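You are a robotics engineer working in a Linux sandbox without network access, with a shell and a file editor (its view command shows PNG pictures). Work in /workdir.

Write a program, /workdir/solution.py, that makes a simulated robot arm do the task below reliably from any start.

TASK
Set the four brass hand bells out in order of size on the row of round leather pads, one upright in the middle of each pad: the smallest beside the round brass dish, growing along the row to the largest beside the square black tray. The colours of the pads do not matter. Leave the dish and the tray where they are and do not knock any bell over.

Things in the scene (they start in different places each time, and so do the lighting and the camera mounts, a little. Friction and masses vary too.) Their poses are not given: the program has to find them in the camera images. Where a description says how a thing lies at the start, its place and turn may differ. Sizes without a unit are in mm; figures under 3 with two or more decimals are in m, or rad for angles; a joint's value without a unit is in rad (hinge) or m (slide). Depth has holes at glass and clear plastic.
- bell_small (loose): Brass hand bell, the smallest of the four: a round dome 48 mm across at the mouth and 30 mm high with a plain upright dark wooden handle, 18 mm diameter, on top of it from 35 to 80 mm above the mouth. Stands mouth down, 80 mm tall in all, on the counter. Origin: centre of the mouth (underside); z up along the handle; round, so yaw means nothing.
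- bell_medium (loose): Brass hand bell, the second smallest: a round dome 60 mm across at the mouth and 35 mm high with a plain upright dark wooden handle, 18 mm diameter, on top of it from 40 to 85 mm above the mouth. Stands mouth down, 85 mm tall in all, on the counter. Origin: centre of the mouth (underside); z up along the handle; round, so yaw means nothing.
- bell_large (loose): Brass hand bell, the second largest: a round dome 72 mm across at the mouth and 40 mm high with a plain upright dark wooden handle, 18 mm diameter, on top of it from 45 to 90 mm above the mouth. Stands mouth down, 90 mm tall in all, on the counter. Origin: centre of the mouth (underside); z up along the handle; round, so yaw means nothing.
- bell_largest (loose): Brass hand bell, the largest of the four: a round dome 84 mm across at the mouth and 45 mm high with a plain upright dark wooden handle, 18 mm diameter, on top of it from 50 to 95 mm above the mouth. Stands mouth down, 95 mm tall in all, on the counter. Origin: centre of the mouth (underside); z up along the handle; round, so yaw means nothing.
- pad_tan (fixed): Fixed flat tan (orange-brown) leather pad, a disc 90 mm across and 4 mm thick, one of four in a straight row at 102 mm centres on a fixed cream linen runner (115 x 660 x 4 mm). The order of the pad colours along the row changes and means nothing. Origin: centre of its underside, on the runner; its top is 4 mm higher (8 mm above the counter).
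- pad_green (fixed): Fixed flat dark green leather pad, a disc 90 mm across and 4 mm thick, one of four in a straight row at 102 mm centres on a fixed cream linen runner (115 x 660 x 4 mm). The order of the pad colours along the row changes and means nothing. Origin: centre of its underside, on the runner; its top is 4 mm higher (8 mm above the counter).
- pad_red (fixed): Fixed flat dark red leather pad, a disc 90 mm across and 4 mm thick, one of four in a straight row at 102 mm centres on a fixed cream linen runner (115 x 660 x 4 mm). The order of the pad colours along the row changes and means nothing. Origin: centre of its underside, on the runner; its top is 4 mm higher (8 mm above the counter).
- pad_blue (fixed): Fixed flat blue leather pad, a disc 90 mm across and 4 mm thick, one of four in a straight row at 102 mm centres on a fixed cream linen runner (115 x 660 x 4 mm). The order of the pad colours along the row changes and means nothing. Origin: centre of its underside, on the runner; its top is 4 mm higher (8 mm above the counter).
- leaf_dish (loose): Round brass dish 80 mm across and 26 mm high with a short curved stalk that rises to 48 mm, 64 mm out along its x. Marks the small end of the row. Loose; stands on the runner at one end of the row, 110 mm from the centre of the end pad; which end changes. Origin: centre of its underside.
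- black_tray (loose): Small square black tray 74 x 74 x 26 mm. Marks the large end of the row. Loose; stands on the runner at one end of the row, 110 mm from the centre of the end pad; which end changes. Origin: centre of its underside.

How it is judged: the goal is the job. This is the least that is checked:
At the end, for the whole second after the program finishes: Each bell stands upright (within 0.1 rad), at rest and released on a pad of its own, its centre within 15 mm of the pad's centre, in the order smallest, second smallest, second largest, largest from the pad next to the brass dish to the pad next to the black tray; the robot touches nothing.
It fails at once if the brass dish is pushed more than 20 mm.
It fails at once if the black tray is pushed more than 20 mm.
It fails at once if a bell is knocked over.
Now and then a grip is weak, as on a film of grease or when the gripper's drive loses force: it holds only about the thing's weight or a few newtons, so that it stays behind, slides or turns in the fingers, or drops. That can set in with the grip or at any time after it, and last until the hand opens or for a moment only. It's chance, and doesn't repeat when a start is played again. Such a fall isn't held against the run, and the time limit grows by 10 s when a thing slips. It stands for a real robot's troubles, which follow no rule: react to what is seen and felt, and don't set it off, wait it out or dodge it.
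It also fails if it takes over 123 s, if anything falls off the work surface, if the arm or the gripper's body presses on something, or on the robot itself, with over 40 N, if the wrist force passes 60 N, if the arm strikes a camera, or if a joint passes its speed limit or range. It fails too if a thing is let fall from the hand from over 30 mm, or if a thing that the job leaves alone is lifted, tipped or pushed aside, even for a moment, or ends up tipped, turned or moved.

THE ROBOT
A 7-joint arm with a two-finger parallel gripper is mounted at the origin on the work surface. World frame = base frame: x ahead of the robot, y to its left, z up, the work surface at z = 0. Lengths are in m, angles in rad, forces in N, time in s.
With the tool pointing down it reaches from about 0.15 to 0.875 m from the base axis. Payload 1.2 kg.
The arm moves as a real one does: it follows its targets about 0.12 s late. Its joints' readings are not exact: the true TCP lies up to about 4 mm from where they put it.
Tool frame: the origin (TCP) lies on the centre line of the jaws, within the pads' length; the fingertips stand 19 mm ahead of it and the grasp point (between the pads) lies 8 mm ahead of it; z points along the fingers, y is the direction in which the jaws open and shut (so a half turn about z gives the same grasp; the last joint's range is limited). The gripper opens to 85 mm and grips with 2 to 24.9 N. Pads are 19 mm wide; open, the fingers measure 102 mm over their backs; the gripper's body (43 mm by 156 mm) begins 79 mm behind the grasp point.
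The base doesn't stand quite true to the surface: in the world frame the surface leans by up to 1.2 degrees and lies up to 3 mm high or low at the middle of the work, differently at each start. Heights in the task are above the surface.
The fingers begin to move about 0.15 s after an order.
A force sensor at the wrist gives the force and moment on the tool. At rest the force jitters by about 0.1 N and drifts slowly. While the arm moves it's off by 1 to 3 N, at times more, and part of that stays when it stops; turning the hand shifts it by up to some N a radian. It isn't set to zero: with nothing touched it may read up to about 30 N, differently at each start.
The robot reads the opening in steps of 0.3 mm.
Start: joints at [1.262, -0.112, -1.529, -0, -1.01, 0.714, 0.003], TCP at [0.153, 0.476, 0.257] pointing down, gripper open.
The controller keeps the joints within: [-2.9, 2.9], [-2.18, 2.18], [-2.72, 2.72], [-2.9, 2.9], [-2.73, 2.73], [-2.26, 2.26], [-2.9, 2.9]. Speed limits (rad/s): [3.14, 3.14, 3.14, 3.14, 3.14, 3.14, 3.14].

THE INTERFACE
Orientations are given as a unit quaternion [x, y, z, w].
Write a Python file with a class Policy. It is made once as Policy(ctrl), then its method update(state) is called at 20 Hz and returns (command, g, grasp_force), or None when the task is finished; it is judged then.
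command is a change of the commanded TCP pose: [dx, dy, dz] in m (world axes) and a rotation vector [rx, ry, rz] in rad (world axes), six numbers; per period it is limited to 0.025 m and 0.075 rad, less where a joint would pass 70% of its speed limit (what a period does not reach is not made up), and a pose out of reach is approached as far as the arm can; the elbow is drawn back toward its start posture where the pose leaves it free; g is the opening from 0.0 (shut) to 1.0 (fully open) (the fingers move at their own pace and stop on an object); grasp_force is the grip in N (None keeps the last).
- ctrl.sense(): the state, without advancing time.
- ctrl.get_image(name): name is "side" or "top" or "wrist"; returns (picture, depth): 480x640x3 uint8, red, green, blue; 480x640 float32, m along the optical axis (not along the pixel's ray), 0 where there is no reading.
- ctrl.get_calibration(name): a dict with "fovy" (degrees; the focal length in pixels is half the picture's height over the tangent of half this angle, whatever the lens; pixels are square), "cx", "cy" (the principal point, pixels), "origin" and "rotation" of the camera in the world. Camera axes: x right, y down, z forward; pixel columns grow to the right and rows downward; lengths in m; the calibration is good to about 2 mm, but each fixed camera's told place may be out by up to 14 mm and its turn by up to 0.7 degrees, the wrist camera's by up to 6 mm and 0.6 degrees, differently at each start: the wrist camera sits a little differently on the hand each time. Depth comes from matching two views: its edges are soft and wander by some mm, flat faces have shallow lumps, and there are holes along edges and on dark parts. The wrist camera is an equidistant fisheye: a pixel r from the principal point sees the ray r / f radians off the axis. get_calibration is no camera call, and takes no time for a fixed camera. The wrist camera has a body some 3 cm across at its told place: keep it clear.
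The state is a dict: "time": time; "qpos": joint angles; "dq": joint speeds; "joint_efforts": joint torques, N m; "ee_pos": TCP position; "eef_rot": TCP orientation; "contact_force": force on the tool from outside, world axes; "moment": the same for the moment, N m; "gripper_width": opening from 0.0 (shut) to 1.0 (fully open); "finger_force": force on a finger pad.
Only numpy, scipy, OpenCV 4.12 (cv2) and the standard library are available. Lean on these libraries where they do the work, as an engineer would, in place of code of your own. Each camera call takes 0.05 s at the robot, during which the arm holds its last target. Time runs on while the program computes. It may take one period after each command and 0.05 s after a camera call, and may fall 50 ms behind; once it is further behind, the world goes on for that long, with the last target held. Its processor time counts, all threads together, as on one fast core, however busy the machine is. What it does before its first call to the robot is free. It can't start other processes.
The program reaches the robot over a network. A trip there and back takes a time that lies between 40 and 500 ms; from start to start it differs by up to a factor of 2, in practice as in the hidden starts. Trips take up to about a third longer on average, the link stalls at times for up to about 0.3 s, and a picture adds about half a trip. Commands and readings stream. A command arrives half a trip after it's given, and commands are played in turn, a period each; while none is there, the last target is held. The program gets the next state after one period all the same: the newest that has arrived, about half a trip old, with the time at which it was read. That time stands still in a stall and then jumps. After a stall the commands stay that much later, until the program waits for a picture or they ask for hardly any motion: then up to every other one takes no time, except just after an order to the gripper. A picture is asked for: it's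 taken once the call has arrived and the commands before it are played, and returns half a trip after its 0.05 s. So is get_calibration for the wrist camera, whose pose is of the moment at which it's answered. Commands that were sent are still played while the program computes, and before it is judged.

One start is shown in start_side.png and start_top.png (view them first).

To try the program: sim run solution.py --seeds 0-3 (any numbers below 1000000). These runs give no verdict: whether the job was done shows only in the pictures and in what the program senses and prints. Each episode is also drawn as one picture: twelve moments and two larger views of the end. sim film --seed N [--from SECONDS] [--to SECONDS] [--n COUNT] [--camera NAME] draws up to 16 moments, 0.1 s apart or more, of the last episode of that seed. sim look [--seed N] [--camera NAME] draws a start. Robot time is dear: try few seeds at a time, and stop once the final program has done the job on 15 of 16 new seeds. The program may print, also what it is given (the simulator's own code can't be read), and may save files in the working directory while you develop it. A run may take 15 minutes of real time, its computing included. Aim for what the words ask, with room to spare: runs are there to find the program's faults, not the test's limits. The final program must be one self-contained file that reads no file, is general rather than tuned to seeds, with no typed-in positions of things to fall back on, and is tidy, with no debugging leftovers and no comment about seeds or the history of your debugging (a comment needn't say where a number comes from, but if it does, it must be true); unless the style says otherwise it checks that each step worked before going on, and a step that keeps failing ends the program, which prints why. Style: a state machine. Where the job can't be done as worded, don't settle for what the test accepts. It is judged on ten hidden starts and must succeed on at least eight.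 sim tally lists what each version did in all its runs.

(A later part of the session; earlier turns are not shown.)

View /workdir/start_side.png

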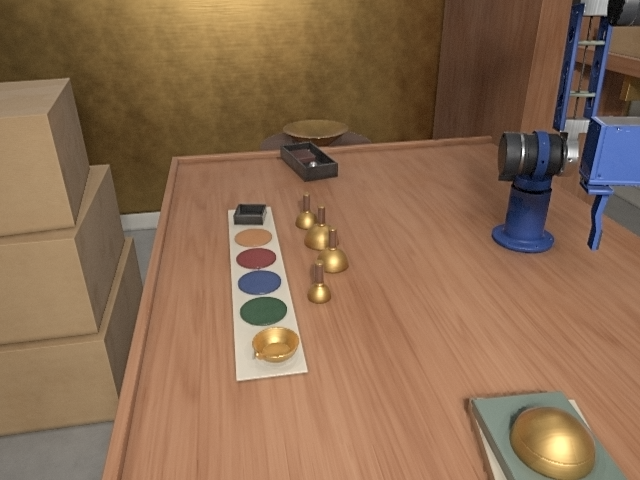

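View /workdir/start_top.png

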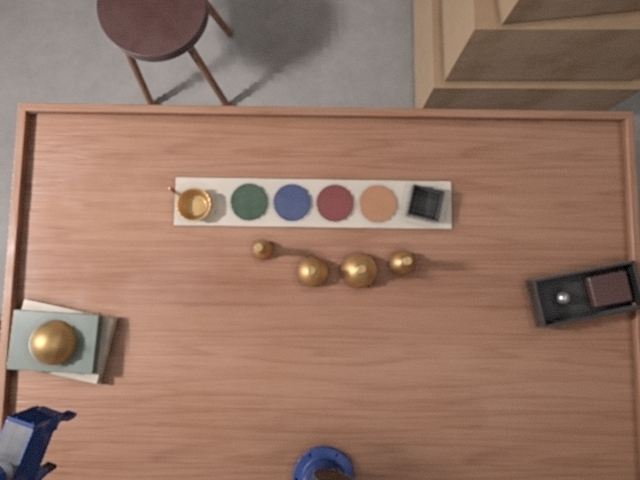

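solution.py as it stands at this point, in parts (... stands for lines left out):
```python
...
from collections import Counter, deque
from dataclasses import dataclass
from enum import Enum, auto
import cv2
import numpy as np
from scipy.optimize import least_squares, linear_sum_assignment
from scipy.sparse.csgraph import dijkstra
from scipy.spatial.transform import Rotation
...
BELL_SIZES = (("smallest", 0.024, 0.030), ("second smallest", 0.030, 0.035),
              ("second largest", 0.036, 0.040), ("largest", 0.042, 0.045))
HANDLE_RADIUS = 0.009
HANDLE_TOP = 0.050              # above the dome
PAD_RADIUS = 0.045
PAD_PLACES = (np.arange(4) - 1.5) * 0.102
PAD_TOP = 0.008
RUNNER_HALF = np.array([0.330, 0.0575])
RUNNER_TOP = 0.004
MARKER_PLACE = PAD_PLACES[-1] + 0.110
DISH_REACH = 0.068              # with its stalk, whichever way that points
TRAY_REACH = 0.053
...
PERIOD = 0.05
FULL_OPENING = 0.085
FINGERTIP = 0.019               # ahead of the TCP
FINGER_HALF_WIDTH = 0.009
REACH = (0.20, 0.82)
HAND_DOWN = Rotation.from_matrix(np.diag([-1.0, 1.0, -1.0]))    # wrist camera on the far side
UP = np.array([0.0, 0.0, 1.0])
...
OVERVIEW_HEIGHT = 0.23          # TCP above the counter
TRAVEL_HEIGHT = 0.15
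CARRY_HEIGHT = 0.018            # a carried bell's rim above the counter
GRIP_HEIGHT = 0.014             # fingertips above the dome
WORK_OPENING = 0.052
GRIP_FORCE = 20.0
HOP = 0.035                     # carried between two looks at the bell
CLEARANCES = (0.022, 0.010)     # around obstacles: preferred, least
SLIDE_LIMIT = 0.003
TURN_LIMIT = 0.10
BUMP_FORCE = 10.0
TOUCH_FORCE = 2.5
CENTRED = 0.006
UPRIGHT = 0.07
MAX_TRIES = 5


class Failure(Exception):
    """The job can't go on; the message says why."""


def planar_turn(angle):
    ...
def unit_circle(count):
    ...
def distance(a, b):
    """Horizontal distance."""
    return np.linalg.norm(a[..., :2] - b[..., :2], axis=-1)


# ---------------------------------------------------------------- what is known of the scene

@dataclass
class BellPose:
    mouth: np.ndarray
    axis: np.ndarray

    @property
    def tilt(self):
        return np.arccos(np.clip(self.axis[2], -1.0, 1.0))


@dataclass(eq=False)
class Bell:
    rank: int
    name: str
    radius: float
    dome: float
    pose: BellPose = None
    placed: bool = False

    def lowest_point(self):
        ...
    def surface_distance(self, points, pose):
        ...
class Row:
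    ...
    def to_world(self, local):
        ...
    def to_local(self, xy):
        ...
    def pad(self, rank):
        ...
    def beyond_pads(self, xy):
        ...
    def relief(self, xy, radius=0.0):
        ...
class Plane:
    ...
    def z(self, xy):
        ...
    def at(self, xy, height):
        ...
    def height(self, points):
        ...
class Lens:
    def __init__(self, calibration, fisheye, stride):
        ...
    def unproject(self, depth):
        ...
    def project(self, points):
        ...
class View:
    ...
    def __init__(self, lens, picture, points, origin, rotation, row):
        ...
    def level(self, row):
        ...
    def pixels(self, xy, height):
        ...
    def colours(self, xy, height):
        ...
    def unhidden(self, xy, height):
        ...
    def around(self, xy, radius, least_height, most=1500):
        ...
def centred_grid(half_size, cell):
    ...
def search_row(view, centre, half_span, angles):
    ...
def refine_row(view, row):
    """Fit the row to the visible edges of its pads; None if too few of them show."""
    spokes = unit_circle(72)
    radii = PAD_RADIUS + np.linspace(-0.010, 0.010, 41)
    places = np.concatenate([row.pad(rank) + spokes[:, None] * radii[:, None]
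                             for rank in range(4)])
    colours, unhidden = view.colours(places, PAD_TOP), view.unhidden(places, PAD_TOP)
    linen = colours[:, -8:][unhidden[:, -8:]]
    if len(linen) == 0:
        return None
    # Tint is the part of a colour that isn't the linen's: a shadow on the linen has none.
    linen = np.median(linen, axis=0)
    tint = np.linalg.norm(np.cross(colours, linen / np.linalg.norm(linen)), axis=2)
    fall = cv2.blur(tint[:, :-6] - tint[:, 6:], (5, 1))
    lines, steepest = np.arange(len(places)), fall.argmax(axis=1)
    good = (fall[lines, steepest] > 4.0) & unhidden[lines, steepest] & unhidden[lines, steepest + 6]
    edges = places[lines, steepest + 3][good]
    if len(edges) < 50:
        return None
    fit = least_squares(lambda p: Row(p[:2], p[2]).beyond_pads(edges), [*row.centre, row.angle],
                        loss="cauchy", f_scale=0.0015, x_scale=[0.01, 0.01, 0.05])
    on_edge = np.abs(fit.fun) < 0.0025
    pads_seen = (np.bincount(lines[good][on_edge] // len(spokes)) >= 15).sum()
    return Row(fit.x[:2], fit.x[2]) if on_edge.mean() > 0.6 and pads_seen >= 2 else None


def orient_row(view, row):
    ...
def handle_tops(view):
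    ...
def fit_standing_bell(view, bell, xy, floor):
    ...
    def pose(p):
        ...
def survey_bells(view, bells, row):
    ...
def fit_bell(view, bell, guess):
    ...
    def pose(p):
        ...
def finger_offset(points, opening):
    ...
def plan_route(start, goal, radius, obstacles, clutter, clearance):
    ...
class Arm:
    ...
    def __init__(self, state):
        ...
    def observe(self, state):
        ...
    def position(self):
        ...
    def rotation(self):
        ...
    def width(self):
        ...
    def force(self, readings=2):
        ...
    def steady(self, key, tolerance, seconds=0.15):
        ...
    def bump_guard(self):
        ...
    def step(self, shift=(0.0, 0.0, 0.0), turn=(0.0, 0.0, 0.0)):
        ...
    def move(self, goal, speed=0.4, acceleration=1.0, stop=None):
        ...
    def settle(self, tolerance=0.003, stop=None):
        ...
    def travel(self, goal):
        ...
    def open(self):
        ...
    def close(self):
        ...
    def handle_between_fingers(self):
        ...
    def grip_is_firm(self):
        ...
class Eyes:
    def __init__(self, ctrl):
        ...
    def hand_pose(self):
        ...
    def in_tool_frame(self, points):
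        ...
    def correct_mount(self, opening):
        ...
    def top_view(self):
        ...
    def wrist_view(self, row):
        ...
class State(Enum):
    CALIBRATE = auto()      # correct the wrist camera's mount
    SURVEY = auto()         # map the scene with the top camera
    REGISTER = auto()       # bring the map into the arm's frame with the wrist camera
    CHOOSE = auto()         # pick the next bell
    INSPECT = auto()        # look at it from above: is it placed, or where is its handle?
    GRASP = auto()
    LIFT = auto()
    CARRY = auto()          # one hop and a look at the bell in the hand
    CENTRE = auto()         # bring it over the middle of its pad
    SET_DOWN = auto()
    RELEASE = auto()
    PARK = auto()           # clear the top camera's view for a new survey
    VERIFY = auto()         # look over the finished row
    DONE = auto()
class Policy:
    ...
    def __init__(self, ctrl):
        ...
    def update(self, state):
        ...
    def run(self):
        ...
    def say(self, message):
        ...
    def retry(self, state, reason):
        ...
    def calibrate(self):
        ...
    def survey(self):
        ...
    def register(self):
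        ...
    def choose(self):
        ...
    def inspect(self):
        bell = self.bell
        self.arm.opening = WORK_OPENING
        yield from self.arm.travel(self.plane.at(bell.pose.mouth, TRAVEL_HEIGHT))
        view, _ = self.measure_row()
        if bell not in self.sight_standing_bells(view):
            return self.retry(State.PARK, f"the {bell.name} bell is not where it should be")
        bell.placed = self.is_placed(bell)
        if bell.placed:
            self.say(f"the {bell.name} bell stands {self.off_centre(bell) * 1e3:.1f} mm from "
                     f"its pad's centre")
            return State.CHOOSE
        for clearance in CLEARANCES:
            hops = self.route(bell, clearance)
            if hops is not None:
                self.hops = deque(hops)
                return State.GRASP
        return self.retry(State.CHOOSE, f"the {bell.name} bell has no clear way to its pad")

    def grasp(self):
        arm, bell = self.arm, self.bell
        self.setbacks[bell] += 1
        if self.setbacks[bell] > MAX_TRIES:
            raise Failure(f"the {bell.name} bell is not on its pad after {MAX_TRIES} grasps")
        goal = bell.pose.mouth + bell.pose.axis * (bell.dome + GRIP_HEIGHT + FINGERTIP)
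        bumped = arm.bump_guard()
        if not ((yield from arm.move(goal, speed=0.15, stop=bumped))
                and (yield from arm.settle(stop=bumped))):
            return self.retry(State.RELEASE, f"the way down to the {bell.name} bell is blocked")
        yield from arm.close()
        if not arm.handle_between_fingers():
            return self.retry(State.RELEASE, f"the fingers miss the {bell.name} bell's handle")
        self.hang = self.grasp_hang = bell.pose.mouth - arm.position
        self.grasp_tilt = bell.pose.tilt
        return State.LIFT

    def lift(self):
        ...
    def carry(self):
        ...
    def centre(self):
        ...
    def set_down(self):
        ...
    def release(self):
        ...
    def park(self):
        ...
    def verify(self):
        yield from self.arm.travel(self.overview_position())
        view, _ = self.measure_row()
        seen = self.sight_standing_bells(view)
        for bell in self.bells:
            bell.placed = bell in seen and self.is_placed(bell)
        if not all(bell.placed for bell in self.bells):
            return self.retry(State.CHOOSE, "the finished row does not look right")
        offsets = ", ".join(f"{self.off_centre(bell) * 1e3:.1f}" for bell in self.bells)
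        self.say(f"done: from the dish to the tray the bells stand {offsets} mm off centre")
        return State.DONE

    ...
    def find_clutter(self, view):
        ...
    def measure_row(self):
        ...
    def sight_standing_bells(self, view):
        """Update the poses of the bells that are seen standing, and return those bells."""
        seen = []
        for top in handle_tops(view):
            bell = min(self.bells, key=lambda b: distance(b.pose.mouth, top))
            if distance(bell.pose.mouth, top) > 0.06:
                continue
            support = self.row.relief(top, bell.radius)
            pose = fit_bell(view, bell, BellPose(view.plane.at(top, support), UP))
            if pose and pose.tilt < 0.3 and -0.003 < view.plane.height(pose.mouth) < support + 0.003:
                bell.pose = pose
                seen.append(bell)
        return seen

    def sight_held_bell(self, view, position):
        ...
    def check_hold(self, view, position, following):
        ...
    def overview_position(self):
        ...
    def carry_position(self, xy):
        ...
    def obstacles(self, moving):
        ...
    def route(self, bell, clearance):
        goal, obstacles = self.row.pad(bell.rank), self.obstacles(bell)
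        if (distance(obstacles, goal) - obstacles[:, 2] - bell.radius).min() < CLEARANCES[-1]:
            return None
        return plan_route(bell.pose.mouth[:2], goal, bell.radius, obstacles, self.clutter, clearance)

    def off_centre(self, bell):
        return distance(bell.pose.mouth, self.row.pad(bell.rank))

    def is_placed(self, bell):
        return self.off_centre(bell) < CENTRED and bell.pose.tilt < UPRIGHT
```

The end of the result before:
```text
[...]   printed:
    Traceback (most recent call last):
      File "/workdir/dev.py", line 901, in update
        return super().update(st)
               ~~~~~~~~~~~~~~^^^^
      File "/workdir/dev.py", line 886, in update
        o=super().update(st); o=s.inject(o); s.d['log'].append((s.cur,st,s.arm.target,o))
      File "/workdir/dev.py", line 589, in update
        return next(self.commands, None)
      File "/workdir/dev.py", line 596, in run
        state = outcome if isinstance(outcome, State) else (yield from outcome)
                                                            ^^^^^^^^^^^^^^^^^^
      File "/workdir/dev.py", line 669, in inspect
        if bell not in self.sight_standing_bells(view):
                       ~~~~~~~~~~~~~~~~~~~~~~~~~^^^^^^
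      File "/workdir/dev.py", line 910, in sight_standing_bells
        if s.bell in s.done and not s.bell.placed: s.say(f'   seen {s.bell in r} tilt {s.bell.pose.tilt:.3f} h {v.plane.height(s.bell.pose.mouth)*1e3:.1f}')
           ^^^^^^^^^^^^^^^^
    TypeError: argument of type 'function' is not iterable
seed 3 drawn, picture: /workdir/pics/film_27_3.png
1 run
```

```bash
cd /workdir; sed -i 's/s\.done/s.hit/g' inj.py
(cat solution.py devtail.py inj.py; echo "VERBOSE=False; BLIND=False; KINDS=[('loose','edge'),('loose','pad'),('loose','edge'),('weak','edge')]") > dev.py; sim run dev.py --seeds 7,12
(cat solution.py devtail.py inj.py; echo "VERBOSE=False; BLIND=True; KINDS=[('loose','pad'),('loose','last'),(None,'edge'),('loose','pad')]") > dev.py; sim run dev.py --seeds 3
```

```text
seed 7: ran (66.91 s, 1.0 s of it while the program computed)
  peaks (forces smoothed over 0.04 s; joint_speed as a share of its limit): {'wrist_N': 3.62, 'joint_speed': 0.28}
  printed:
      11.8 s  INJECT loose edge smallest
      17.6 s     seen True tilt 0.005 h 8.1
      17.6 s  the smallest bell stands 0.4 mm from its pad's centre
      24.2 s  INJECT weak edge largest
      29.8 s     seen True tilt 0.007 h 8.6
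      29.8 s  the largest bell stands 1.5 mm from its pad's centre
      37.4 s  INJECT loose pad second smallest
      39.1 s     held True d=[ 3.7 -0.1 -8. ] tilt=0.041 rim=8.9 w=17.9 ff=20.0 off=2.8
      39.1 s  the second smallest bell has slid in the fingers
      39.5 s     held True d=[ 3.8 -0.1 -8.2] tilt=0.043 rim=8.8 w=17.9 ff=20.0 off=2.7
      41.8 s     seen True tilt 0.007 h 8.3
      41.8 s  the second smallest bell stands 1.8 mm from its pad's centre
      51.2 s  INJECT loose edge second largest
      52.5 s     held True d=[-0.7 -0.8 -8. ] tilt=0.017 rim=10.3 w=17.9 ff=20.0 off=69.3
      52.5 s  the second largest bell has slid in the fingers
      52.9 s     held True d=[-0.1 -0.8 -8.1] tilt=0.011 rim=10.3 w=17.9 ff=20.0 off=69.0
      55.2 s     seen True tilt 0.140 h 5.5
      63.5 s     seen True tilt 0.008 h 8.6
      63.5 s  the second largest bell stands 2.6 mm from its pad's centre
      65.3 s  done: from the dish to the tray the bells stand 0.7, 1.8, 1.9, 2.6 mm off centre
    held: max slide 8.2 min rim 8.8 max tilt 0.131
    data/run_8.pkl mount [0.7 2.8 0. ]
seed 12: ran (66.61 s, 0.93 s of it while the program computed)
  peaks (forces smoothed over 0.04 s; joint_speed as a share of its limit): {'wrist_N': 4.23, 'joint_speed': 0.28}
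  printed:
      10.8 s  INJECT weak edge largest
      12.2 s     held True d=[ 0.6  0.  -2.1] tilt=0.009 rim=16.1 w=17.9 ff=20.0 off=34.2
      13.5 s     held True d=[ 2.4  0.4 -4.1] tilt=0.030 rim=14.8 w=17.9 ff=20.0 off=1.4
      13.5 s  the largest bell has slid in the fingers
      13.9 s     held True d=[ 2.1  0.4 -4.2] tilt=0.028 rim=14.7 w=17.9 ff=20.0 off=1.2
      16.8 s     seen True tilt 0.010 h 9.2
      16.8 s  the largest bell stands 0.6 mm from its pad's centre
      24.0 s  INJECT loose edge smallest
      26.6 s     held True d=[-0.5  1.1 -2.3] tilt=0.020 rim=16.3 w=17.9 ff=20.0 off=1.6
      27.0 s     held True d=[-0.5  0.9 -2.3] tilt=0.018 rim=16.5 w=17.9 ff=20.0 off=1.0
      30.0 s     seen True tilt 0.017 h 8.5
      30.0 s  the smallest bell stands 0.8 mm from its pad's centre
      37.9 s  INJECT loose pad second smallest
      39.6 s     held True d=[-0.3  0.6 -7.2] tilt=0.011 rim=12.8 w=17.9 ff=20.0 off=0.9
      39.6 s  the second smallest bell has slid in the fingers
      40.0 s     held True d=[-0.3  0.6 -7.3] tilt=0.009 rim=12.9 w=17.9 ff=20.0 off=0.7
      42.6 s     seen True tilt 0.006 h 8.9
      42.6 s  the second smallest bell stands 1.9 mm from its pad's centre
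      50.5 s  INJECT loose edge second largest
      52.0 s     held True d=[ 0.9  0.9 -7.4] tilt=0.018 rim=11.0 w=18.2 ff=20.0 off=60.7
      52.0 s  the second largest bell has slid in the fingers
      52.6 s     held True d=[ 0.8  0.5 -7.6] tilt=0.017 rim=10.8 w=18.2 ff=20.0 off=61.9
      55.1 s     seen True tilt 0.162 h 6.6
      63.3 s     seen True tilt 0.007 h 9.1
      63.3 s  the second largest bell stands 2.2 mm from its pad's centre
      64.9 s  done: from the dish to the tray the bells stand 0.9, 2.0, 2.5, 1.6 mm off centre
    held: max slide 7.6 min rim 10.8 max tilt 0.155
    data/run_7.pkl mount [-1.   1.5  0. ]
seed 7 drawn, picture: /workdir/pics/film_29_7.png
seed 12 drawn, picture: /workdir/pics/film_29_12.png
2 run
seed 3: ran (76.75 s, 1.15 s of it while the program computed)
  peaks (forces smoothed over 0.04 s; joint_speed as a share of its limit): {'wrist_N': 2.99, 'joint_speed': 0.35}
  printed:
      10.9 s  INJECT loose pad smallest
      17.1 s     seen True tilt 0.022 h 8.5
      17.1 s  the smallest bell stands 1.8 mm from its pad's centre
      24.5 s  INJECT loose pad largest
      26.5 s     held True d=[ 0.4  0.1 -7.3] tilt=0.017 rim=14.6 w=18.2 ff=20.0 off=1.6
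      26.5 s  the largest bell has slid in the fingers
      26.9 s     held True d=[ 0.5  0.1 -7.4] tilt=0.018 rim=14.4 w=18.2 ff=20.0 off=1.7
      29.9 s     seen True tilt 0.015 h 9.0
      29.9 s  the largest bell stands 2.3 mm from its pad's centre
      32.6 s  the second largest bell is not where it should be
      55.3 s  the second largest bell stands 1.9 mm from its pad's centre
      67.8 s  INJECT loose last second smallest
      73.3 s     seen True tilt 0.014 h 8.6
      73.3 s  the second smallest bell stands 0.5 mm from its pad's centre
      75.1 s  done: from the dish to the tray the bells stand 1.3, 1.1, 2.4, 3.1 mm off centre
    held: max slide 7.4 min rim 14.4 max tilt 0.032
    data/run_9.pkl mount [0.6 0.9 0. ]
seed 3 drawn, picture: /workdir/pics/film_30_3.png
1 run
```

```bash
cd /workdir; python3 - <<'E'
s=open('solution.py').read()
s=s.replace("bell.placed = self.is_placed(bell)\n","bell.placed = self.is_placed(bell, CENTRED)\n")
s=s.replace("bell in seen and self.is_placed(bell)","bell in seen and self.is_placed(bell, CENTRED_FROM_AFAR)")
s=s.replace("def is_placed(self, bell):\n        return self.off_centre(bell) < CENTRED and","def is_placed(self, bell, tolerance):\n        return self.off_centre(bell) < tolerance and")
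s=s.replace("CENTRED = 0.006\n","CENTRED = 0.006\nCENTRED_FROM_AFAR = 0.008       # the overview measures less well\n")
open('solution.py','w').write(s)
E
sed -i 's/0.0180/0.0188/' inj.py
(cat solution.py devtail.py inj.py; echo "VERBOSE=False; BLIND=False; KINDS=[('loose','edge')]*4") > dev.py; sim run dev.py --seeds 8,10
```

```text
seed 8: ran (98.78 s, 1.19 s of it while the program computed)
  peaks (forces smoothed over 0.04 s; joint_speed as a share of its limit): {'wrist_N': 5.86, 'joint_speed': 0.27}
  printed:
      14.7 s  INJECT loose edge smallest
      15.3 s     held True d=[-18.3  -5.4 -14.4] tilt=0.228 rim=0.1 w=18.9 ff=20.0 off=80.6
      15.3 s  the smallest bell has slid in the fingers
      16.9 s     held True d=[-22.7  -6.  -13.1] tilt=0.286 rim=0.0 w=18.9 ff=20.0 off=83.7
      19.4 s     seen True tilt 0.022 h 0.8
      28.6 s     seen True tilt 0.014 h 8.9
      28.6 s  the smallest bell stands 2.5 mm from its pad's centre
      36.9 s  INJECT loose edge second smallest
      37.6 s     held True d=[-16.3   1.7 -17.5] tilt=0.012 rim=0.6 w=18.9 ff=20.0 off=109.1
      37.6 s  the second smallest bell has slid in the fingers
      38.2 s     held True d=[-19.6   5.  -16.9] tilt=0.015 rim=0.6 w=18.9 ff=20.0 off=115.7
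      41.0 s     seen True tilt 0.022 h 1.1
      51.0 s     seen True tilt 0.025 h 9.2
      51.0 s  the second smallest bell stands 1.3 mm from its pad's centre
      59.1 s  INJECT loose edge largest
      59.8 s     held True d=[-11.8  -2.9 -14.8] tilt=0.040 rim=2.3 w=18.9 ff=20.0 off=102.1
      59.8 s  the largest bell has slid in the fingers
      60.4 s     held True d=[-14.5  -4.4 -13.9] tilt=0.039 rim=2.3 w=18.9 ff=20.0 off=108.0
      62.5 s     seen True tilt 0.046 h 3.8
      72.2 s     seen True tilt 0.020 h 9.5
      72.2 s  the largest bell stands 0.7 mm from its pad's centre
      82.4 s  INJECT loose edge second largest
      83.1 s     held True d=[ -9.6   0.4 -17.5] tilt=0.013 rim=0.8 w=18.9 ff=20.0 off=109.7
      83.1 s  the second largest bell has slid in the fingers
      83.5 s     held True d=[-13.2   1.6 -17. ] tilt=0.017 rim=0.7 w=18.9 ff=20.0 off=110.6
      85.9 s     seen True tilt 0.018 h 1.4
      95.6 s     seen True tilt 0.021 h 9.5
      95.6 s  the second largest bell stands 1.3 mm from its pad's centre
      97.1 s  done: from the dish to the tray the bells stand 3.0, 1.8, 1.6, 2.0 mm off centre
    held: max slide 17.5 min rim 0.0 max tilt 0.286
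    data/run_11.pkl mount [2.8 3.2 0. ]
seed 10: ran (99.38 s, 1.52 s of it while the program computed)
  peaks (forces smoothed over 0.04 s; joint_speed as a share of its limit): {'wrist_N': 4.68, 'joint_speed': 0.28}
  printed:
      12.3 s  INJECT loose edge smallest
      13.0 s     held True d=[-18.   -5.9 -17.8] tilt=0.017 rim=-0.1 w=18.9 ff=20.0 off=86.2
      13.0 s  the smallest bell has slid in the fingers
      13.6 s     held True d=[-21.6  -7.2 -17.7] tilt=0.021 rim=-0.2 w=18.9 ff=20.0 off=89.9
      15.8 s     seen True tilt 0.015 h 0.4
      24.5 s     seen True tilt 0.018 h 8.3
      24.5 s  the smallest bell stands 1.2 mm from its pad's centre
      30.6 s  INJECT loose edge second smallest
      31.3 s     held True d=[-13.7   7.1 -15.6] tilt=0.051 rim=1.5 w=18.9 ff=20.0 off=101.8
      31.3 s  the second smallest bell has slid in the fingers
      32.0 s     held True d=[-16.4  10.3 -15. ] tilt=0.031 rim=2.1 w=18.9 ff=20.0 off=108.3
      34.3 s     seen True tilt 0.058 h 2.9
      44.0 s     seen True tilt 0.018 h 8.7
      44.0 s  the second smallest bell stands 0.7 mm from its pad's centre
      50.4 s  INJECT loose edge second largest
      51.0 s     held True d=[-13.2  -1.5 -18.1] tilt=0.019 rim=0.3 w=18.9 ff=20.0 off=98.8
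      51.0 s  the second largest bell has slid in the fingers
      51.5 s     held True d=[-18.1  -6.6 -17.3] tilt=0.028 rim=0.1 w=18.9 ff=20.0 off=106.3
      54.1 s     seen True tilt 0.018 h 0.9
      63.5 s     seen True tilt 0.022 h 9.1
      63.5 s  the second largest bell stands 1.3 mm from its pad's centre
      68.8 s     held True d=[ -1.2  -0.4 -17.5] tilt=0.014 rim=0.4 w=17.9 ff=13.0 off=563.9
      68.8 s  the largest bell has slid in the fingers
      69.2 s     held True d=[ -1.3  -0.5 -17.7] tilt=0.013 rim=0.5 w=17.9 ff=13.0 off=564.0
      83.7 s  INJECT loose edge largest
      84.4 s     held True d=[ -3.1   0.5 -16.1] tilt=0.033 rim=2.1 w=18.9 ff=20.0 off=100.7
      84.4 s  the largest bell has slid in the fingers
      85.0 s     held True d=[ -3.7  -0.1 -15.2] tilt=0.033 rim=2.1 w=18.9 ff=20.0 off=101.0
      87.0 s     seen True tilt 0.036 h 3.3
      96.0 s     seen True tilt 0.020 h 9.0
      96.0 s  the largest bell stands 1.0 mm from its pad's centre
      97.7 s  done: from the dish to the tray the bells stand 1.1, 0.4, 1.6, 1.6 mm off centre
    held: max slide 18.1 min rim -0.2 max tilt 0.051
    data/run_10.pkl mount [4.4 4.7 0. ]
seed 8 drawn, picture: /workdir/pics/film_32_8.png
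seed 10 drawn, picture: /workdir/pics/film_32_10.png
2 run
```

```bash
cd /workdir; python3 - <<'E'
s=open('solution.py').read()
s=s.replace("        self.arm.opening = WORK_OPENING\n        yield from self.arm.travel","        yield from self.arm.open()\n        yield from self.arm.travel")
s=s.replace("    good = (fall[lines, steepest] > 4.0) & unhidden[lines, steepest] & unhidden[lines, steepest + 6]\n","    good = (fall.max(axis=1) > 4.0) & unhidden[lines, steepest] & unhidden[lines, steepest + 6]\n")
s=s.replace("""            if pose and pose.tilt < 0.3 and -0.003 < view.plane.height(pose.mouth) < support + 0.003:
""","""            if pose is None or pose.tilt > 0.3:
                continue
            if -0.003 < view.plane.height(pose.mouth) < support + 0.003:
""")
s=s.replace("""        return plan_route(bell.pose.mouth[:2], goal, bell.radius, obstacles, self.clutter, clearance)""","""        return plan_route(bell.pose.mouth[:2], goal, bell.radius, obstacles, self.clutter,
                          clearance)""")
s=s.replace("""        self.setbacks[bell] += 1
        if self.setbacks[bell] > MAX_TRIES:""","""        bell.grasps += 1
        if bell.grasps > MAX_TRIES:""").replace("    placed: bool = False\n","    placed: bool = False\n    grasps: int = 0\n")
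open('solution.py','w').write(s)
E
awk 'length>100' solution.py; python3 -m pyflakes solution.py 2>&1 | head; sim run solution.py --seeds 100-103
```

```text
seed 100: ran (65.9 s, 0.77 s of it while the program computed)
  peaks (forces smoothed over 0.04 s; joint_speed as a share of its limit): {'wrist_N': 5.98, 'joint_speed': 0.29}
  printed:
      17.1 s  the second smallest bell stands 2.0 mm from its pad's centre
      31.9 s  the second largest bell stands 1.1 mm from its pad's centre
      47.6 s  the smallest bell stands 1.5 mm from its pad's centre
      62.5 s  the largest bell stands 1.6 mm from its pad's centre
      64.2 s  done: from the dish to the tray the bells stand 0.7, 2.7, 1.4, 1.0 mm off centre
seed 101: ran (83.97 s, 1.38 s of it while the program computed)
  peaks (forces smoothed over 0.04 s; joint_speed as a share of its limit): {'wrist_N': 5.8, 'joint_speed': 0.29}
  printed:
      19.4 s  the second smallest bell stands 0.8 mm from its pad's centre
      35.2 s  the smallest bell stands 1.6 mm from its pad's centre
      54.0 s  the second largest bell stands 0.9 mm from its pad's centre
      62.8 s  the largest bell has slid in the fingers
      80.6 s  the largest bell stands 0.2 mm from its pad's centre
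      82.3 s  done: from the dish to the tray the bells stand 1.6, 1.0, 1.6, 1.0 mm off centre
seed 102: ran (71.63 s, 0.72 s of it while the program computed)
  peaks (forces smoothed over 0.04 s; joint_speed as a share of its limit): {'wrist_N': 6.87, 'joint_speed': 0.28}
  printed:
      18.9 s  the smallest bell stands 0.3 mm from its pad's centre
      32.7 s  the largest bell stands 2.3 mm from its pad's centre
      37.8 s  the second largest bell has slid in the fingers
      53.1 s  the second largest bell stands 3.0 mm from its pad's centre
      68.3 s  the second smallest bell stands 1.1 mm from its pad's centre
      70.0 s  done: from the dish to the tray the bells stand 1.1, 1.4, 3.4, 2.3 mm off centre
seed 103: ran (71.66 s, 1.18 s of it while the program computed)
  peaks (forces smoothed over 0.04 s; joint_speed as a share of its limit): {'wrist_N': 6.71, 'joint_speed': 0.28}
  printed:
      18.5 s  the smallest bell stands 0.8 mm from its pad's centre
      23.6 s  the second smallest bell has slid in the fingers
      37.1 s  the second smallest bell stands 0.8 mm from its pad's centre
      50.0 s  the second largest bell stands 1.4 mm from its pad's centre
      54.9 s  the largest bell has slid in the fingers
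      68.3 s  the largest bell stands 0.9 mm from its pad's centre
      70.1 s  done: from the dish to the tray the bells stand 0.6, 0.8, 1.6, 1.5 mm off centre
seed 100 drawn, picture: /workdir/pics/film_36_100.png
seed 101 drawn, picture: /workdir/pics/film_36_101.png
seed 102 drawn, picture: /workdir/pics/film_36_102.png
seed 103 drawn, picture: /workdir/pics/film_36_103.png
4 run
```

```bash
cd /workdir; sim run solution.py --seeds 104-109 | grep -v "stands"
```

View /workdir/pics/film_36_103.png

```text
seed 104: ran (74.76 s, 0.96 s of it while the program computed)
  peaks (forces smoothed over 0.04 s; joint_speed as a share of its limit): {'wrist_N': 7.19, 'joint_speed': 0.29}
  printed:
      21.9 s  the second smallest bell has slid in the fingers
      28.2 s  the second smallest bell has slid in the fingers
      73.2 s  done: from the dish to the tray the bells stand 1.8, 1.4, 1.6, 4.1 mm off centre
seed 105: ran (93.17 s, 0.96 s of it while the program computed)
  peaks (forces smoothed over 0.04 s; joint_speed as a share of its limit): {'wrist_N': 4.63, 'joint_speed': 0.27}
  printed:
      45.0 s  the second largest bell has slid in the fingers
      91.5 s  done: from the dish to the tray the bells stand 1.8, 1.3, 1.4, 2.1 mm off centre
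seed 106: ran (75.71 s, 1.02 s of it while the program computed)
  peaks (forces smoothed over 0.04 s; joint_speed as a share of its limit): {'wrist_N': 6.28, 'joint_speed': 0.28}
  printed:
      22.2 s  the smallest bell has slid in the fingers
      74.1 s  done: from the dish to the tray the bells stand 1.4, 1.8, 1.4, 1.3 mm off centre
seed 107: ran (66.37 s, 0.74 s of it while the program computed)
  peaks (forces smoothed over 0.04 s; joint_speed as a share of its limit): {'wrist_N': 5.77, 'joint_speed': 0.28}
  printed:
      64.7 s  done: from the dish to the tray the bells stand 0.3, 1.5, 1.2, 1.9 mm off centre
seed 108: ran (66.6 s, 0.98 s of it while the program computed)
  peaks (forces smoothed over 0.04 s; joint_speed as a share of its limit): {'wrist_N': 6.26, 'joint_speed': 0.29}
  printed:
      65.0 s  done: from the dish to the tray the bells stand 0.6, 1.0, 0.7, 1.8 mm off centre
seed 109: ran (61.02 s, 0.82 s of it while the program computed)
  peaks (forces smoothed over 0.04 s; joint_speed as a share of its limit): {'wrist_N': 4.71, 'joint_speed': 0.28}
  printed:
      59.5 s  done: from the dish to the tray the bells stand 2.2, 2.7, 2.4, 2.3 mm off centre
seed 104 drawn, picture: /workdir/pics/film_42_104.png
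seed 105 drawn, picture: /workdir/pics/film_42_105.png
seed 106 drawn, picture: /workdir/pics/film_42_106.png
seed 107 drawn, picture: /workdir/pics/film_42_107.png
seed 108 drawn, picture: /workdir/pics/film_42_108.png
seed 109 drawn, picture: /workdir/pics/film_42_109.png
6 run
```

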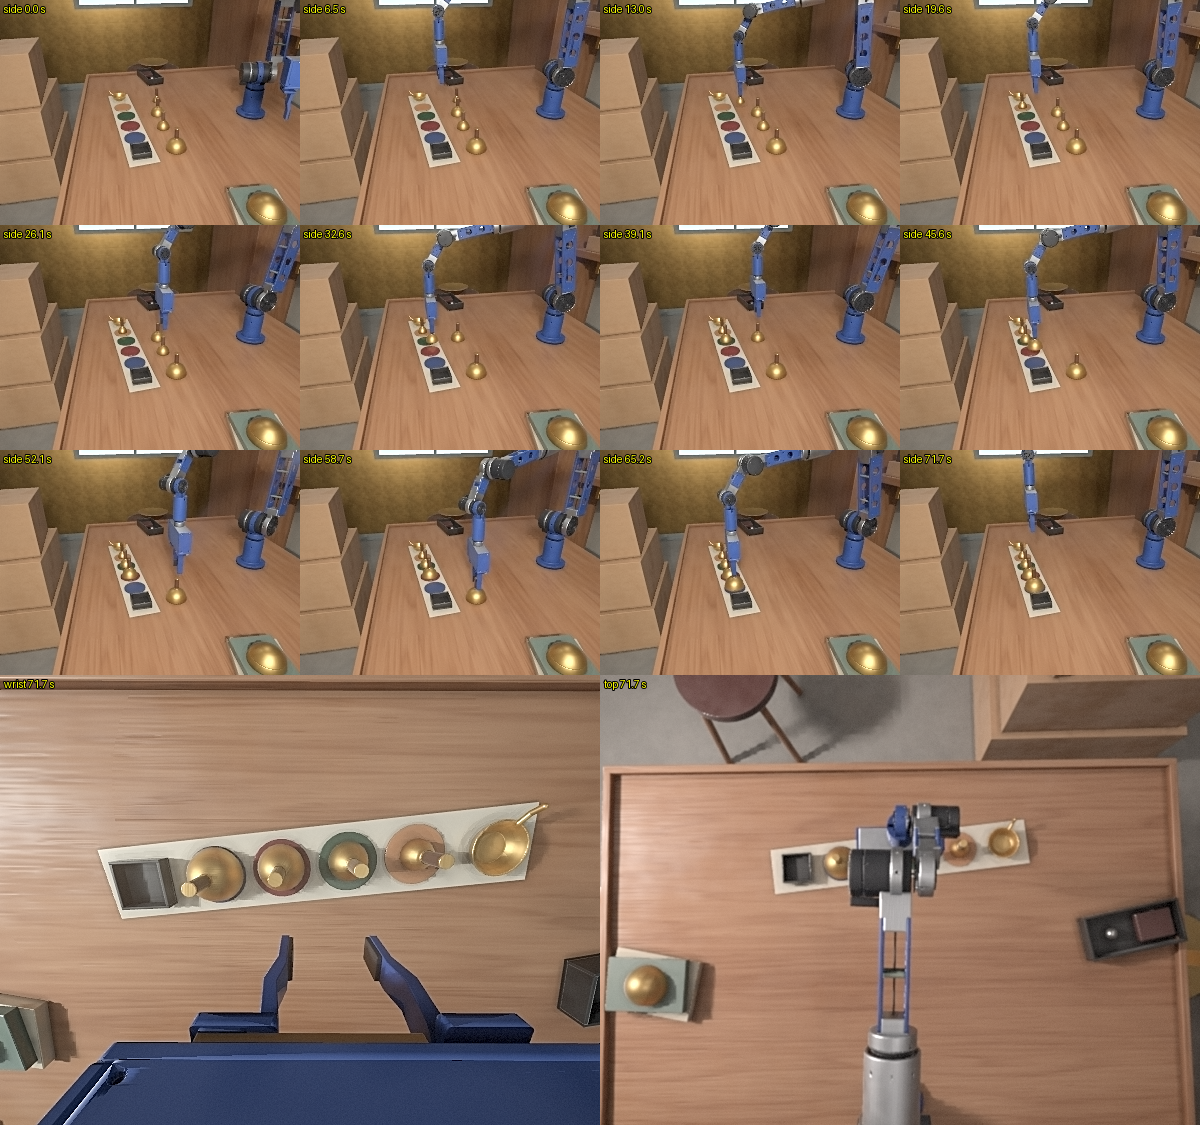

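```bash
cd /workdir; sim film --seed 104 --from 20.6 --to 35.6 --n 16 --camera wrist; sim run solution.py --seeds 110-115 | grep -v "stands"; ls -t pics | head -8
```

```text
picture: /workdir/pics/part_0_104.png
seed 110: ran (75.38 s, 0.73 s of it while the program computed)
  peaks (forces smoothed over 0.04 s; joint_speed as a share of its limit): {'wrist_N': 5.58, 'joint_speed': 0.3}
  printed:
      53.2 s  the second largest bell has slid in the fingers
      73.7 s  done: from the dish to the tray the bells stand 1.4, 0.6, 0.6, 1.0 mm off centre
seed 111: ran (62.83 s, 0.91 s of it while the program computed)
  peaks (forces smoothed over 0.04 s; joint_speed as a share of its limit): {'wrist_N': 6.17, 'joint_speed': 0.3}
  printed:
      61.3 s  done: from the dish to the tray the bells stand 1.5, 1.9, 1.3, 2.2 mm off centre
seed 112: ran (75.83 s, 1.02 s of it while the program computed)
  peaks (forces smoothed over 0.04 s; joint_speed as a share of its limit): {'wrist_N': 5.73, 'joint_speed': 0.26}
  printed:
      74.1 s  done: from the dish to the tray the bells stand 0.5, 0.9, 0.7, 4.3 mm off centre
seed 113: ran (60.6 s, 0.76 s of it while the program computed)
  peaks (forces smoothed over 0.04 s; joint_speed as a share of its limit): {'wrist_N': 5.89, 'joint_speed': 0.29}
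  printed:
      59.0 s  done: from the dish to the tray the bells stand 0.7, 1.3, 1.9, 1.9 mm off centre
seed 114: ran (74.04 s, 1.0 s of it while the program computed)
  peaks (forces smoothed over 0.04 s; joint_speed as a share of its limit): {'wrist_N': 5.64, 'joint_speed': 0.27}
  printed:
      39.5 s  the smallest bell has slid in the fingers
      72.4 s  done: from the dish to the tray the bells stand 1.1, 1.2, 1.5, 1.5 mm off centre
seed 115: ran (67.33 s, 0.89 s of it while the program computed)
  peaks (forces smoothed over 0.04 s; joint_speed as a share of its limit): {'wrist_N': 5.96, 'joint_speed': 0.29}
  printed:
      65.8 s  done: from the dish to the tray the bells stand 1.5, 1.3, 2.0, 1.9 mm off centre
seed 110 drawn, picture: /workdir/pics/film_48_110.png
seed 111 drawn, picture: /workdir/pics/film_48_111.png
seed 112 drawn, picture: /workdir/pics/film_48_112.png
seed 113 drawn, picture: /workdir/pics/film_48_113.png
seed 114 drawn, picture: /workdir/pics/film_48_114.png
seed 115 drawn, picture: /workdir/pics/film_48_115.png
6 run
film_48_115.png
film_48_114.png
film_48_113.png
film_48_112.png
film_48_111.png
film_48_110.png
part_0_104.png
film_42_109.png
```

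View /workdir/pics/part_0_104.png

```bash
cd /workdir; python3 -c "
import cv2,glob,numpy as np
t=[cv2.imread(glob.glob(f'pics/film_*_{s}.png')[0])[675:1005,:600] for s in range(100,116)]
for s,i in enumerate(t): cv2.putText(i,str(100+s),(520,25),0,.8,(255,255,255),2)
cv2.imwrite('m.png',np.vstack([np.hstack(t[i:i+4]) for i in range(0,16,4)]))"; sim tally | tail -20
```

View /workdir/m.png

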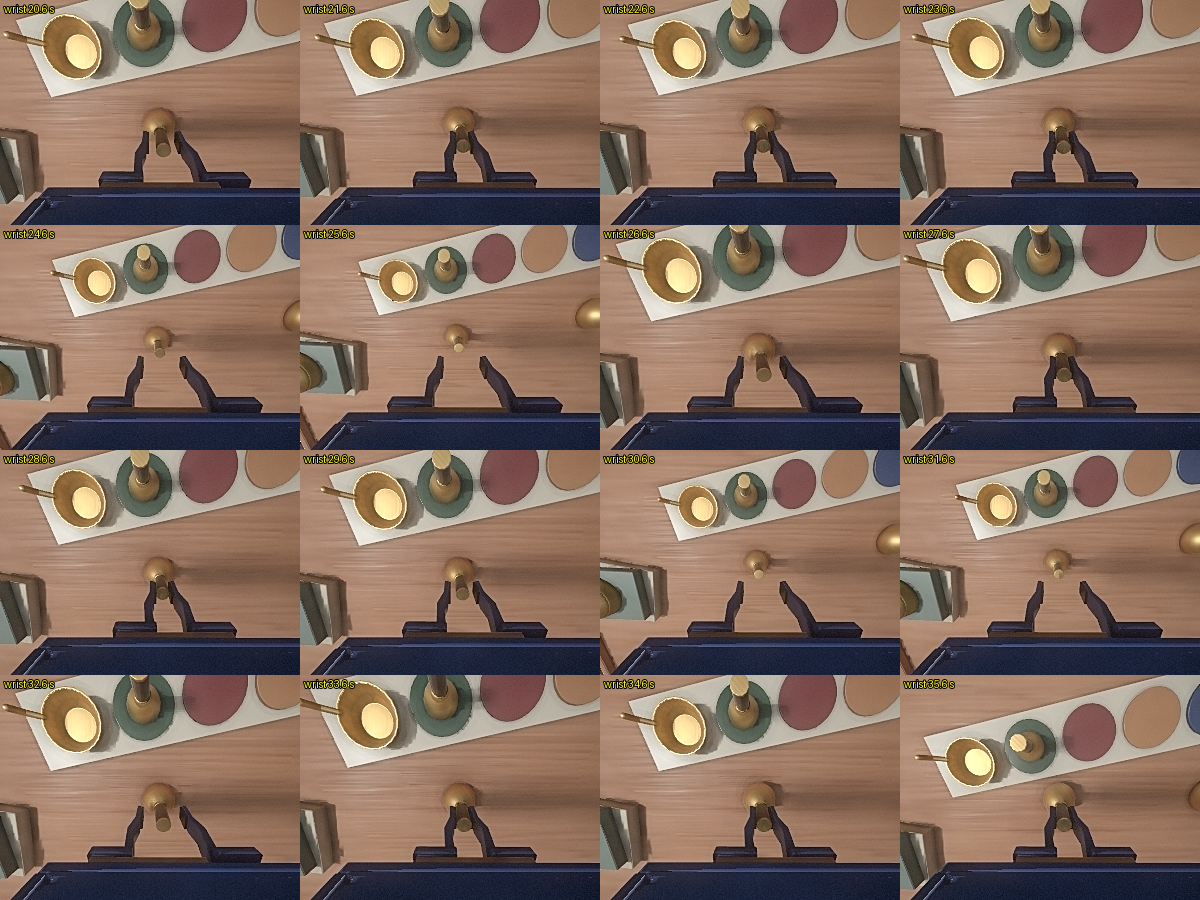

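```text
version 1, probe.py: 1 runs, on seeds 1; peak wrist force 1 N, highest fall 0 mm, largest shift of a thing to be left alone 0 mm
version 2, dev.py: 1 runs, on seeds 0; peak wrist force 7 N, highest fall 0 mm, largest shift of a thing to be left alone 0 mm
version 3, snap.py: 16 runs, on seeds 0-15; peak wrist force 0 N, highest fall 0 mm, largest shift of a thing to be left alone 0 mm
version 4, dev.py: 4 runs, on seeds 4,11,13,15; peak wrist force 8 N, highest fall 0 mm, largest shift of a thing to be left alone 0 mm
version 5, dev.py: 2 runs, on seeds 2,9; peak wrist force 6 N, highest fall 11 mm, largest shift of a thing to be left alone 0 mm
version 6, dev.py: 2 runs, on seeds 7,12; peak wrist force 4 N, highest fall 0 mm, largest shift of a thing to be left alone 0 mm
version 7, dev.py: 1 runs, on seeds 3; peak wrist force 1 N, highest fall 0 mm, largest shift of a thing to be left alone 0 mm
version 8, dev.py: 2 runs, on seeds 7,12; peak wrist force 4 N, highest fall 1 mm, largest shift of a thing to be left alone 0 mm
version 9, dev.py: 1 runs, on seeds 3; peak wrist force 3 N, highest fall 0 mm, largest shift of a thing to be left alone 0 mm
version 10, dev.py: 2 runs, on seeds 8,10; peak wrist force 6 N, highest fall 4 mm, largest shift of a thing to be left alone 0 mm
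version 11, solution.py as it stands: 16 runs, on seeds 100-115; peak wrist force 7 N, highest fall 0 mm, largest shift of a thing to be left alone 0 mm
```

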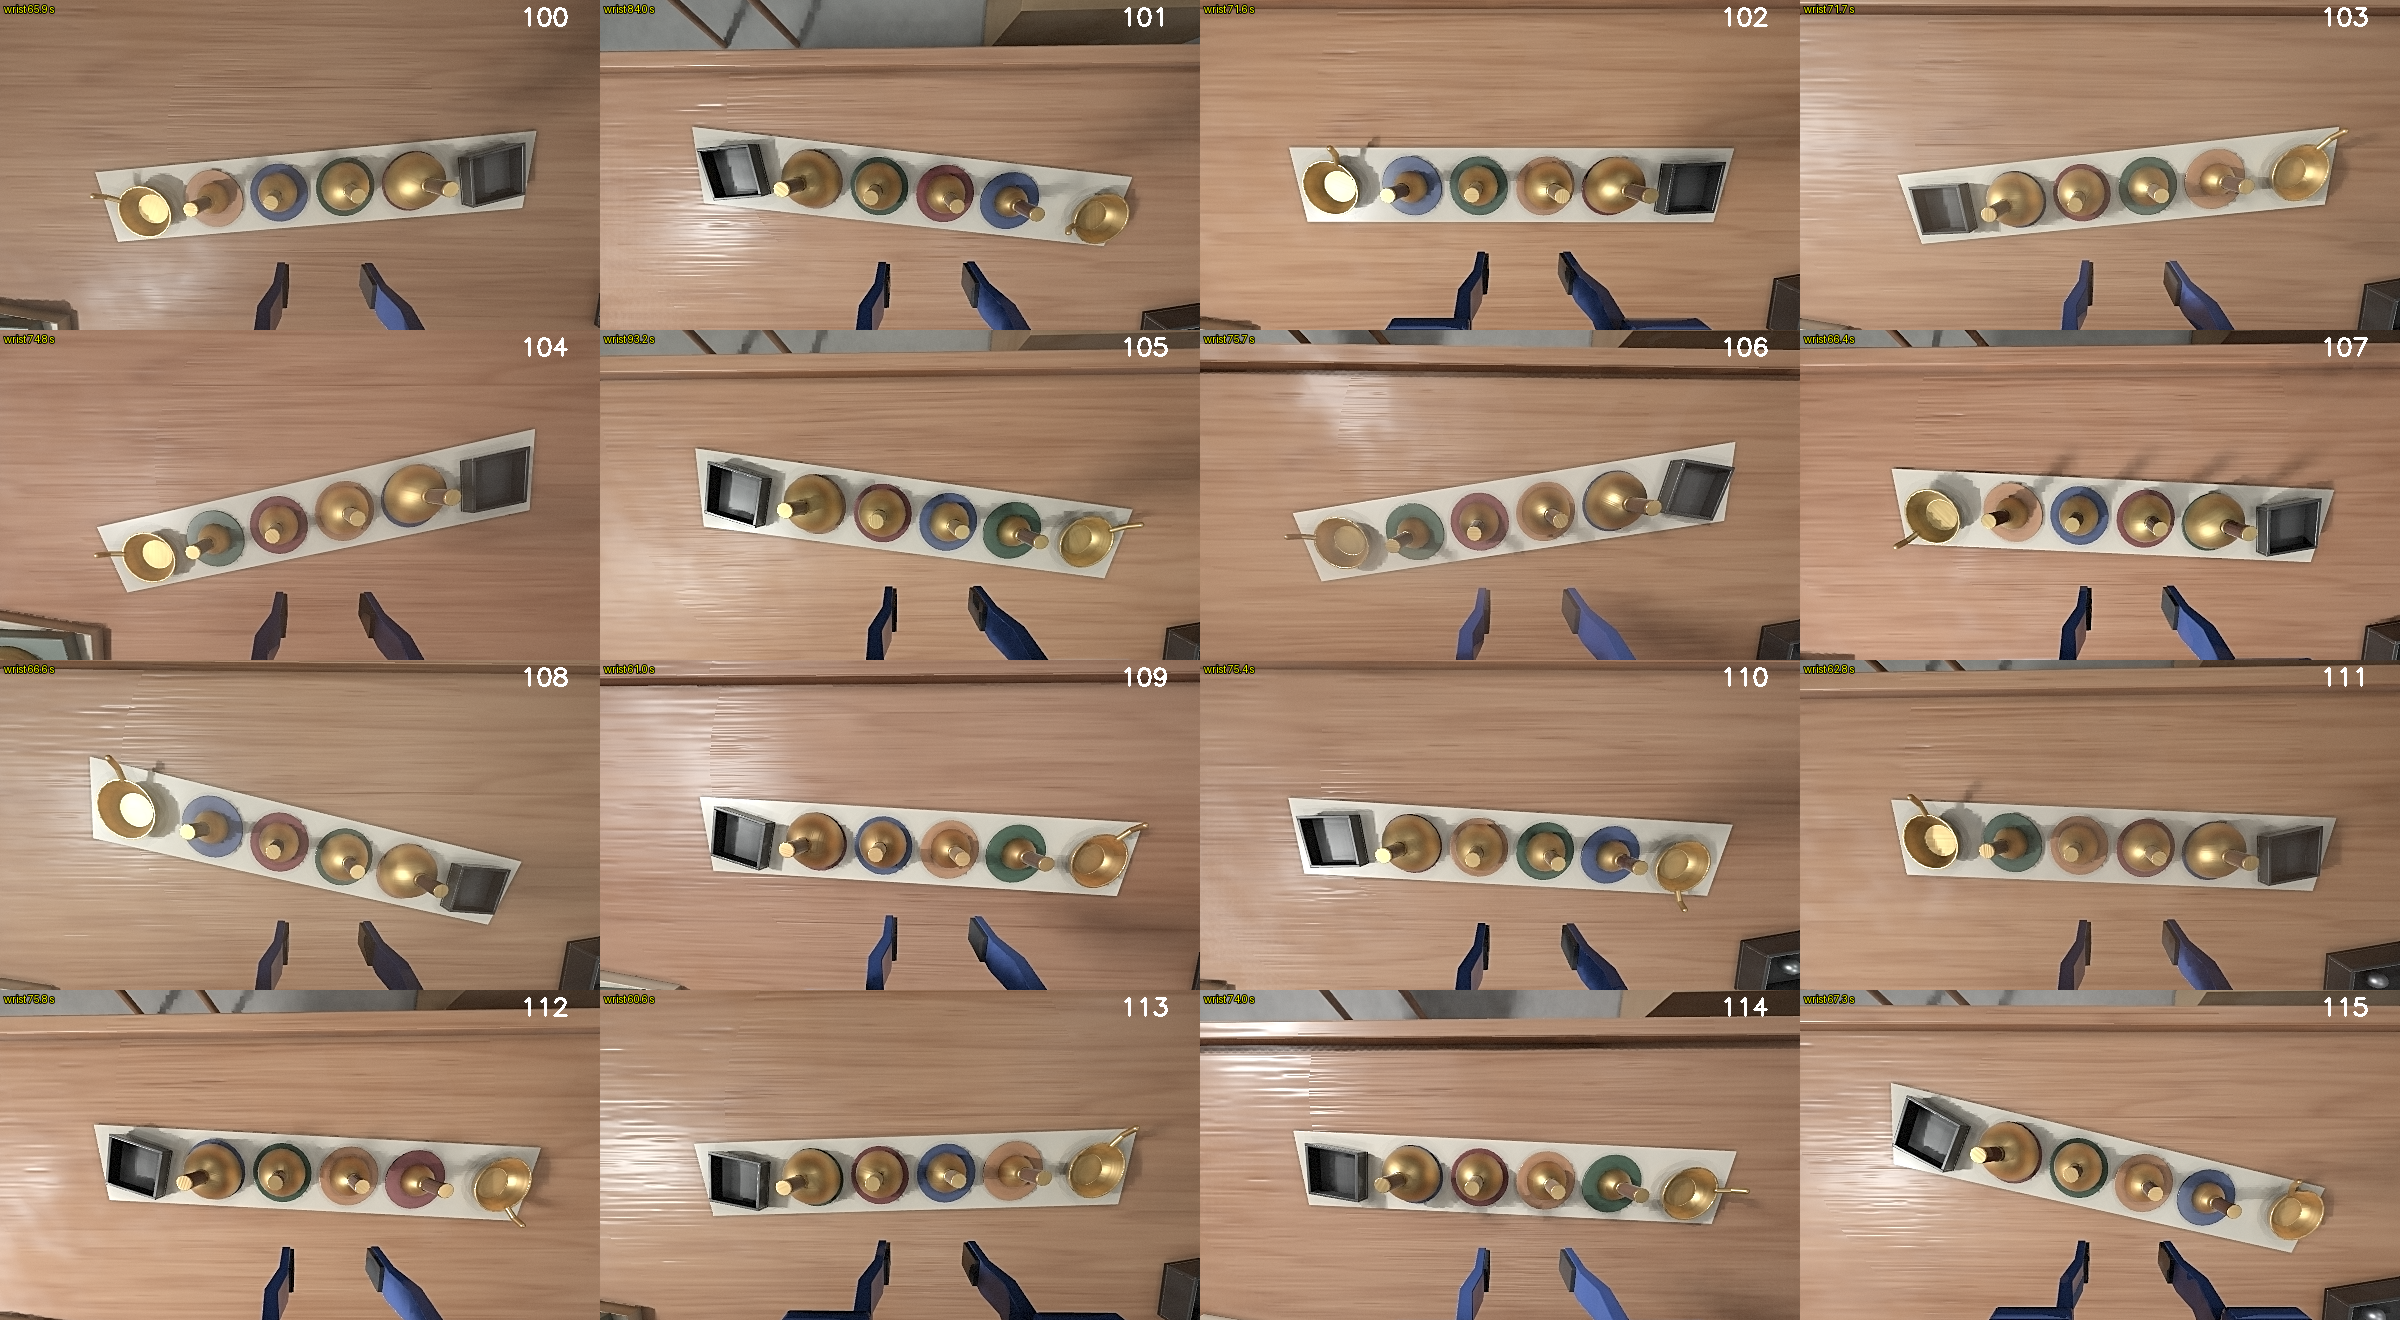

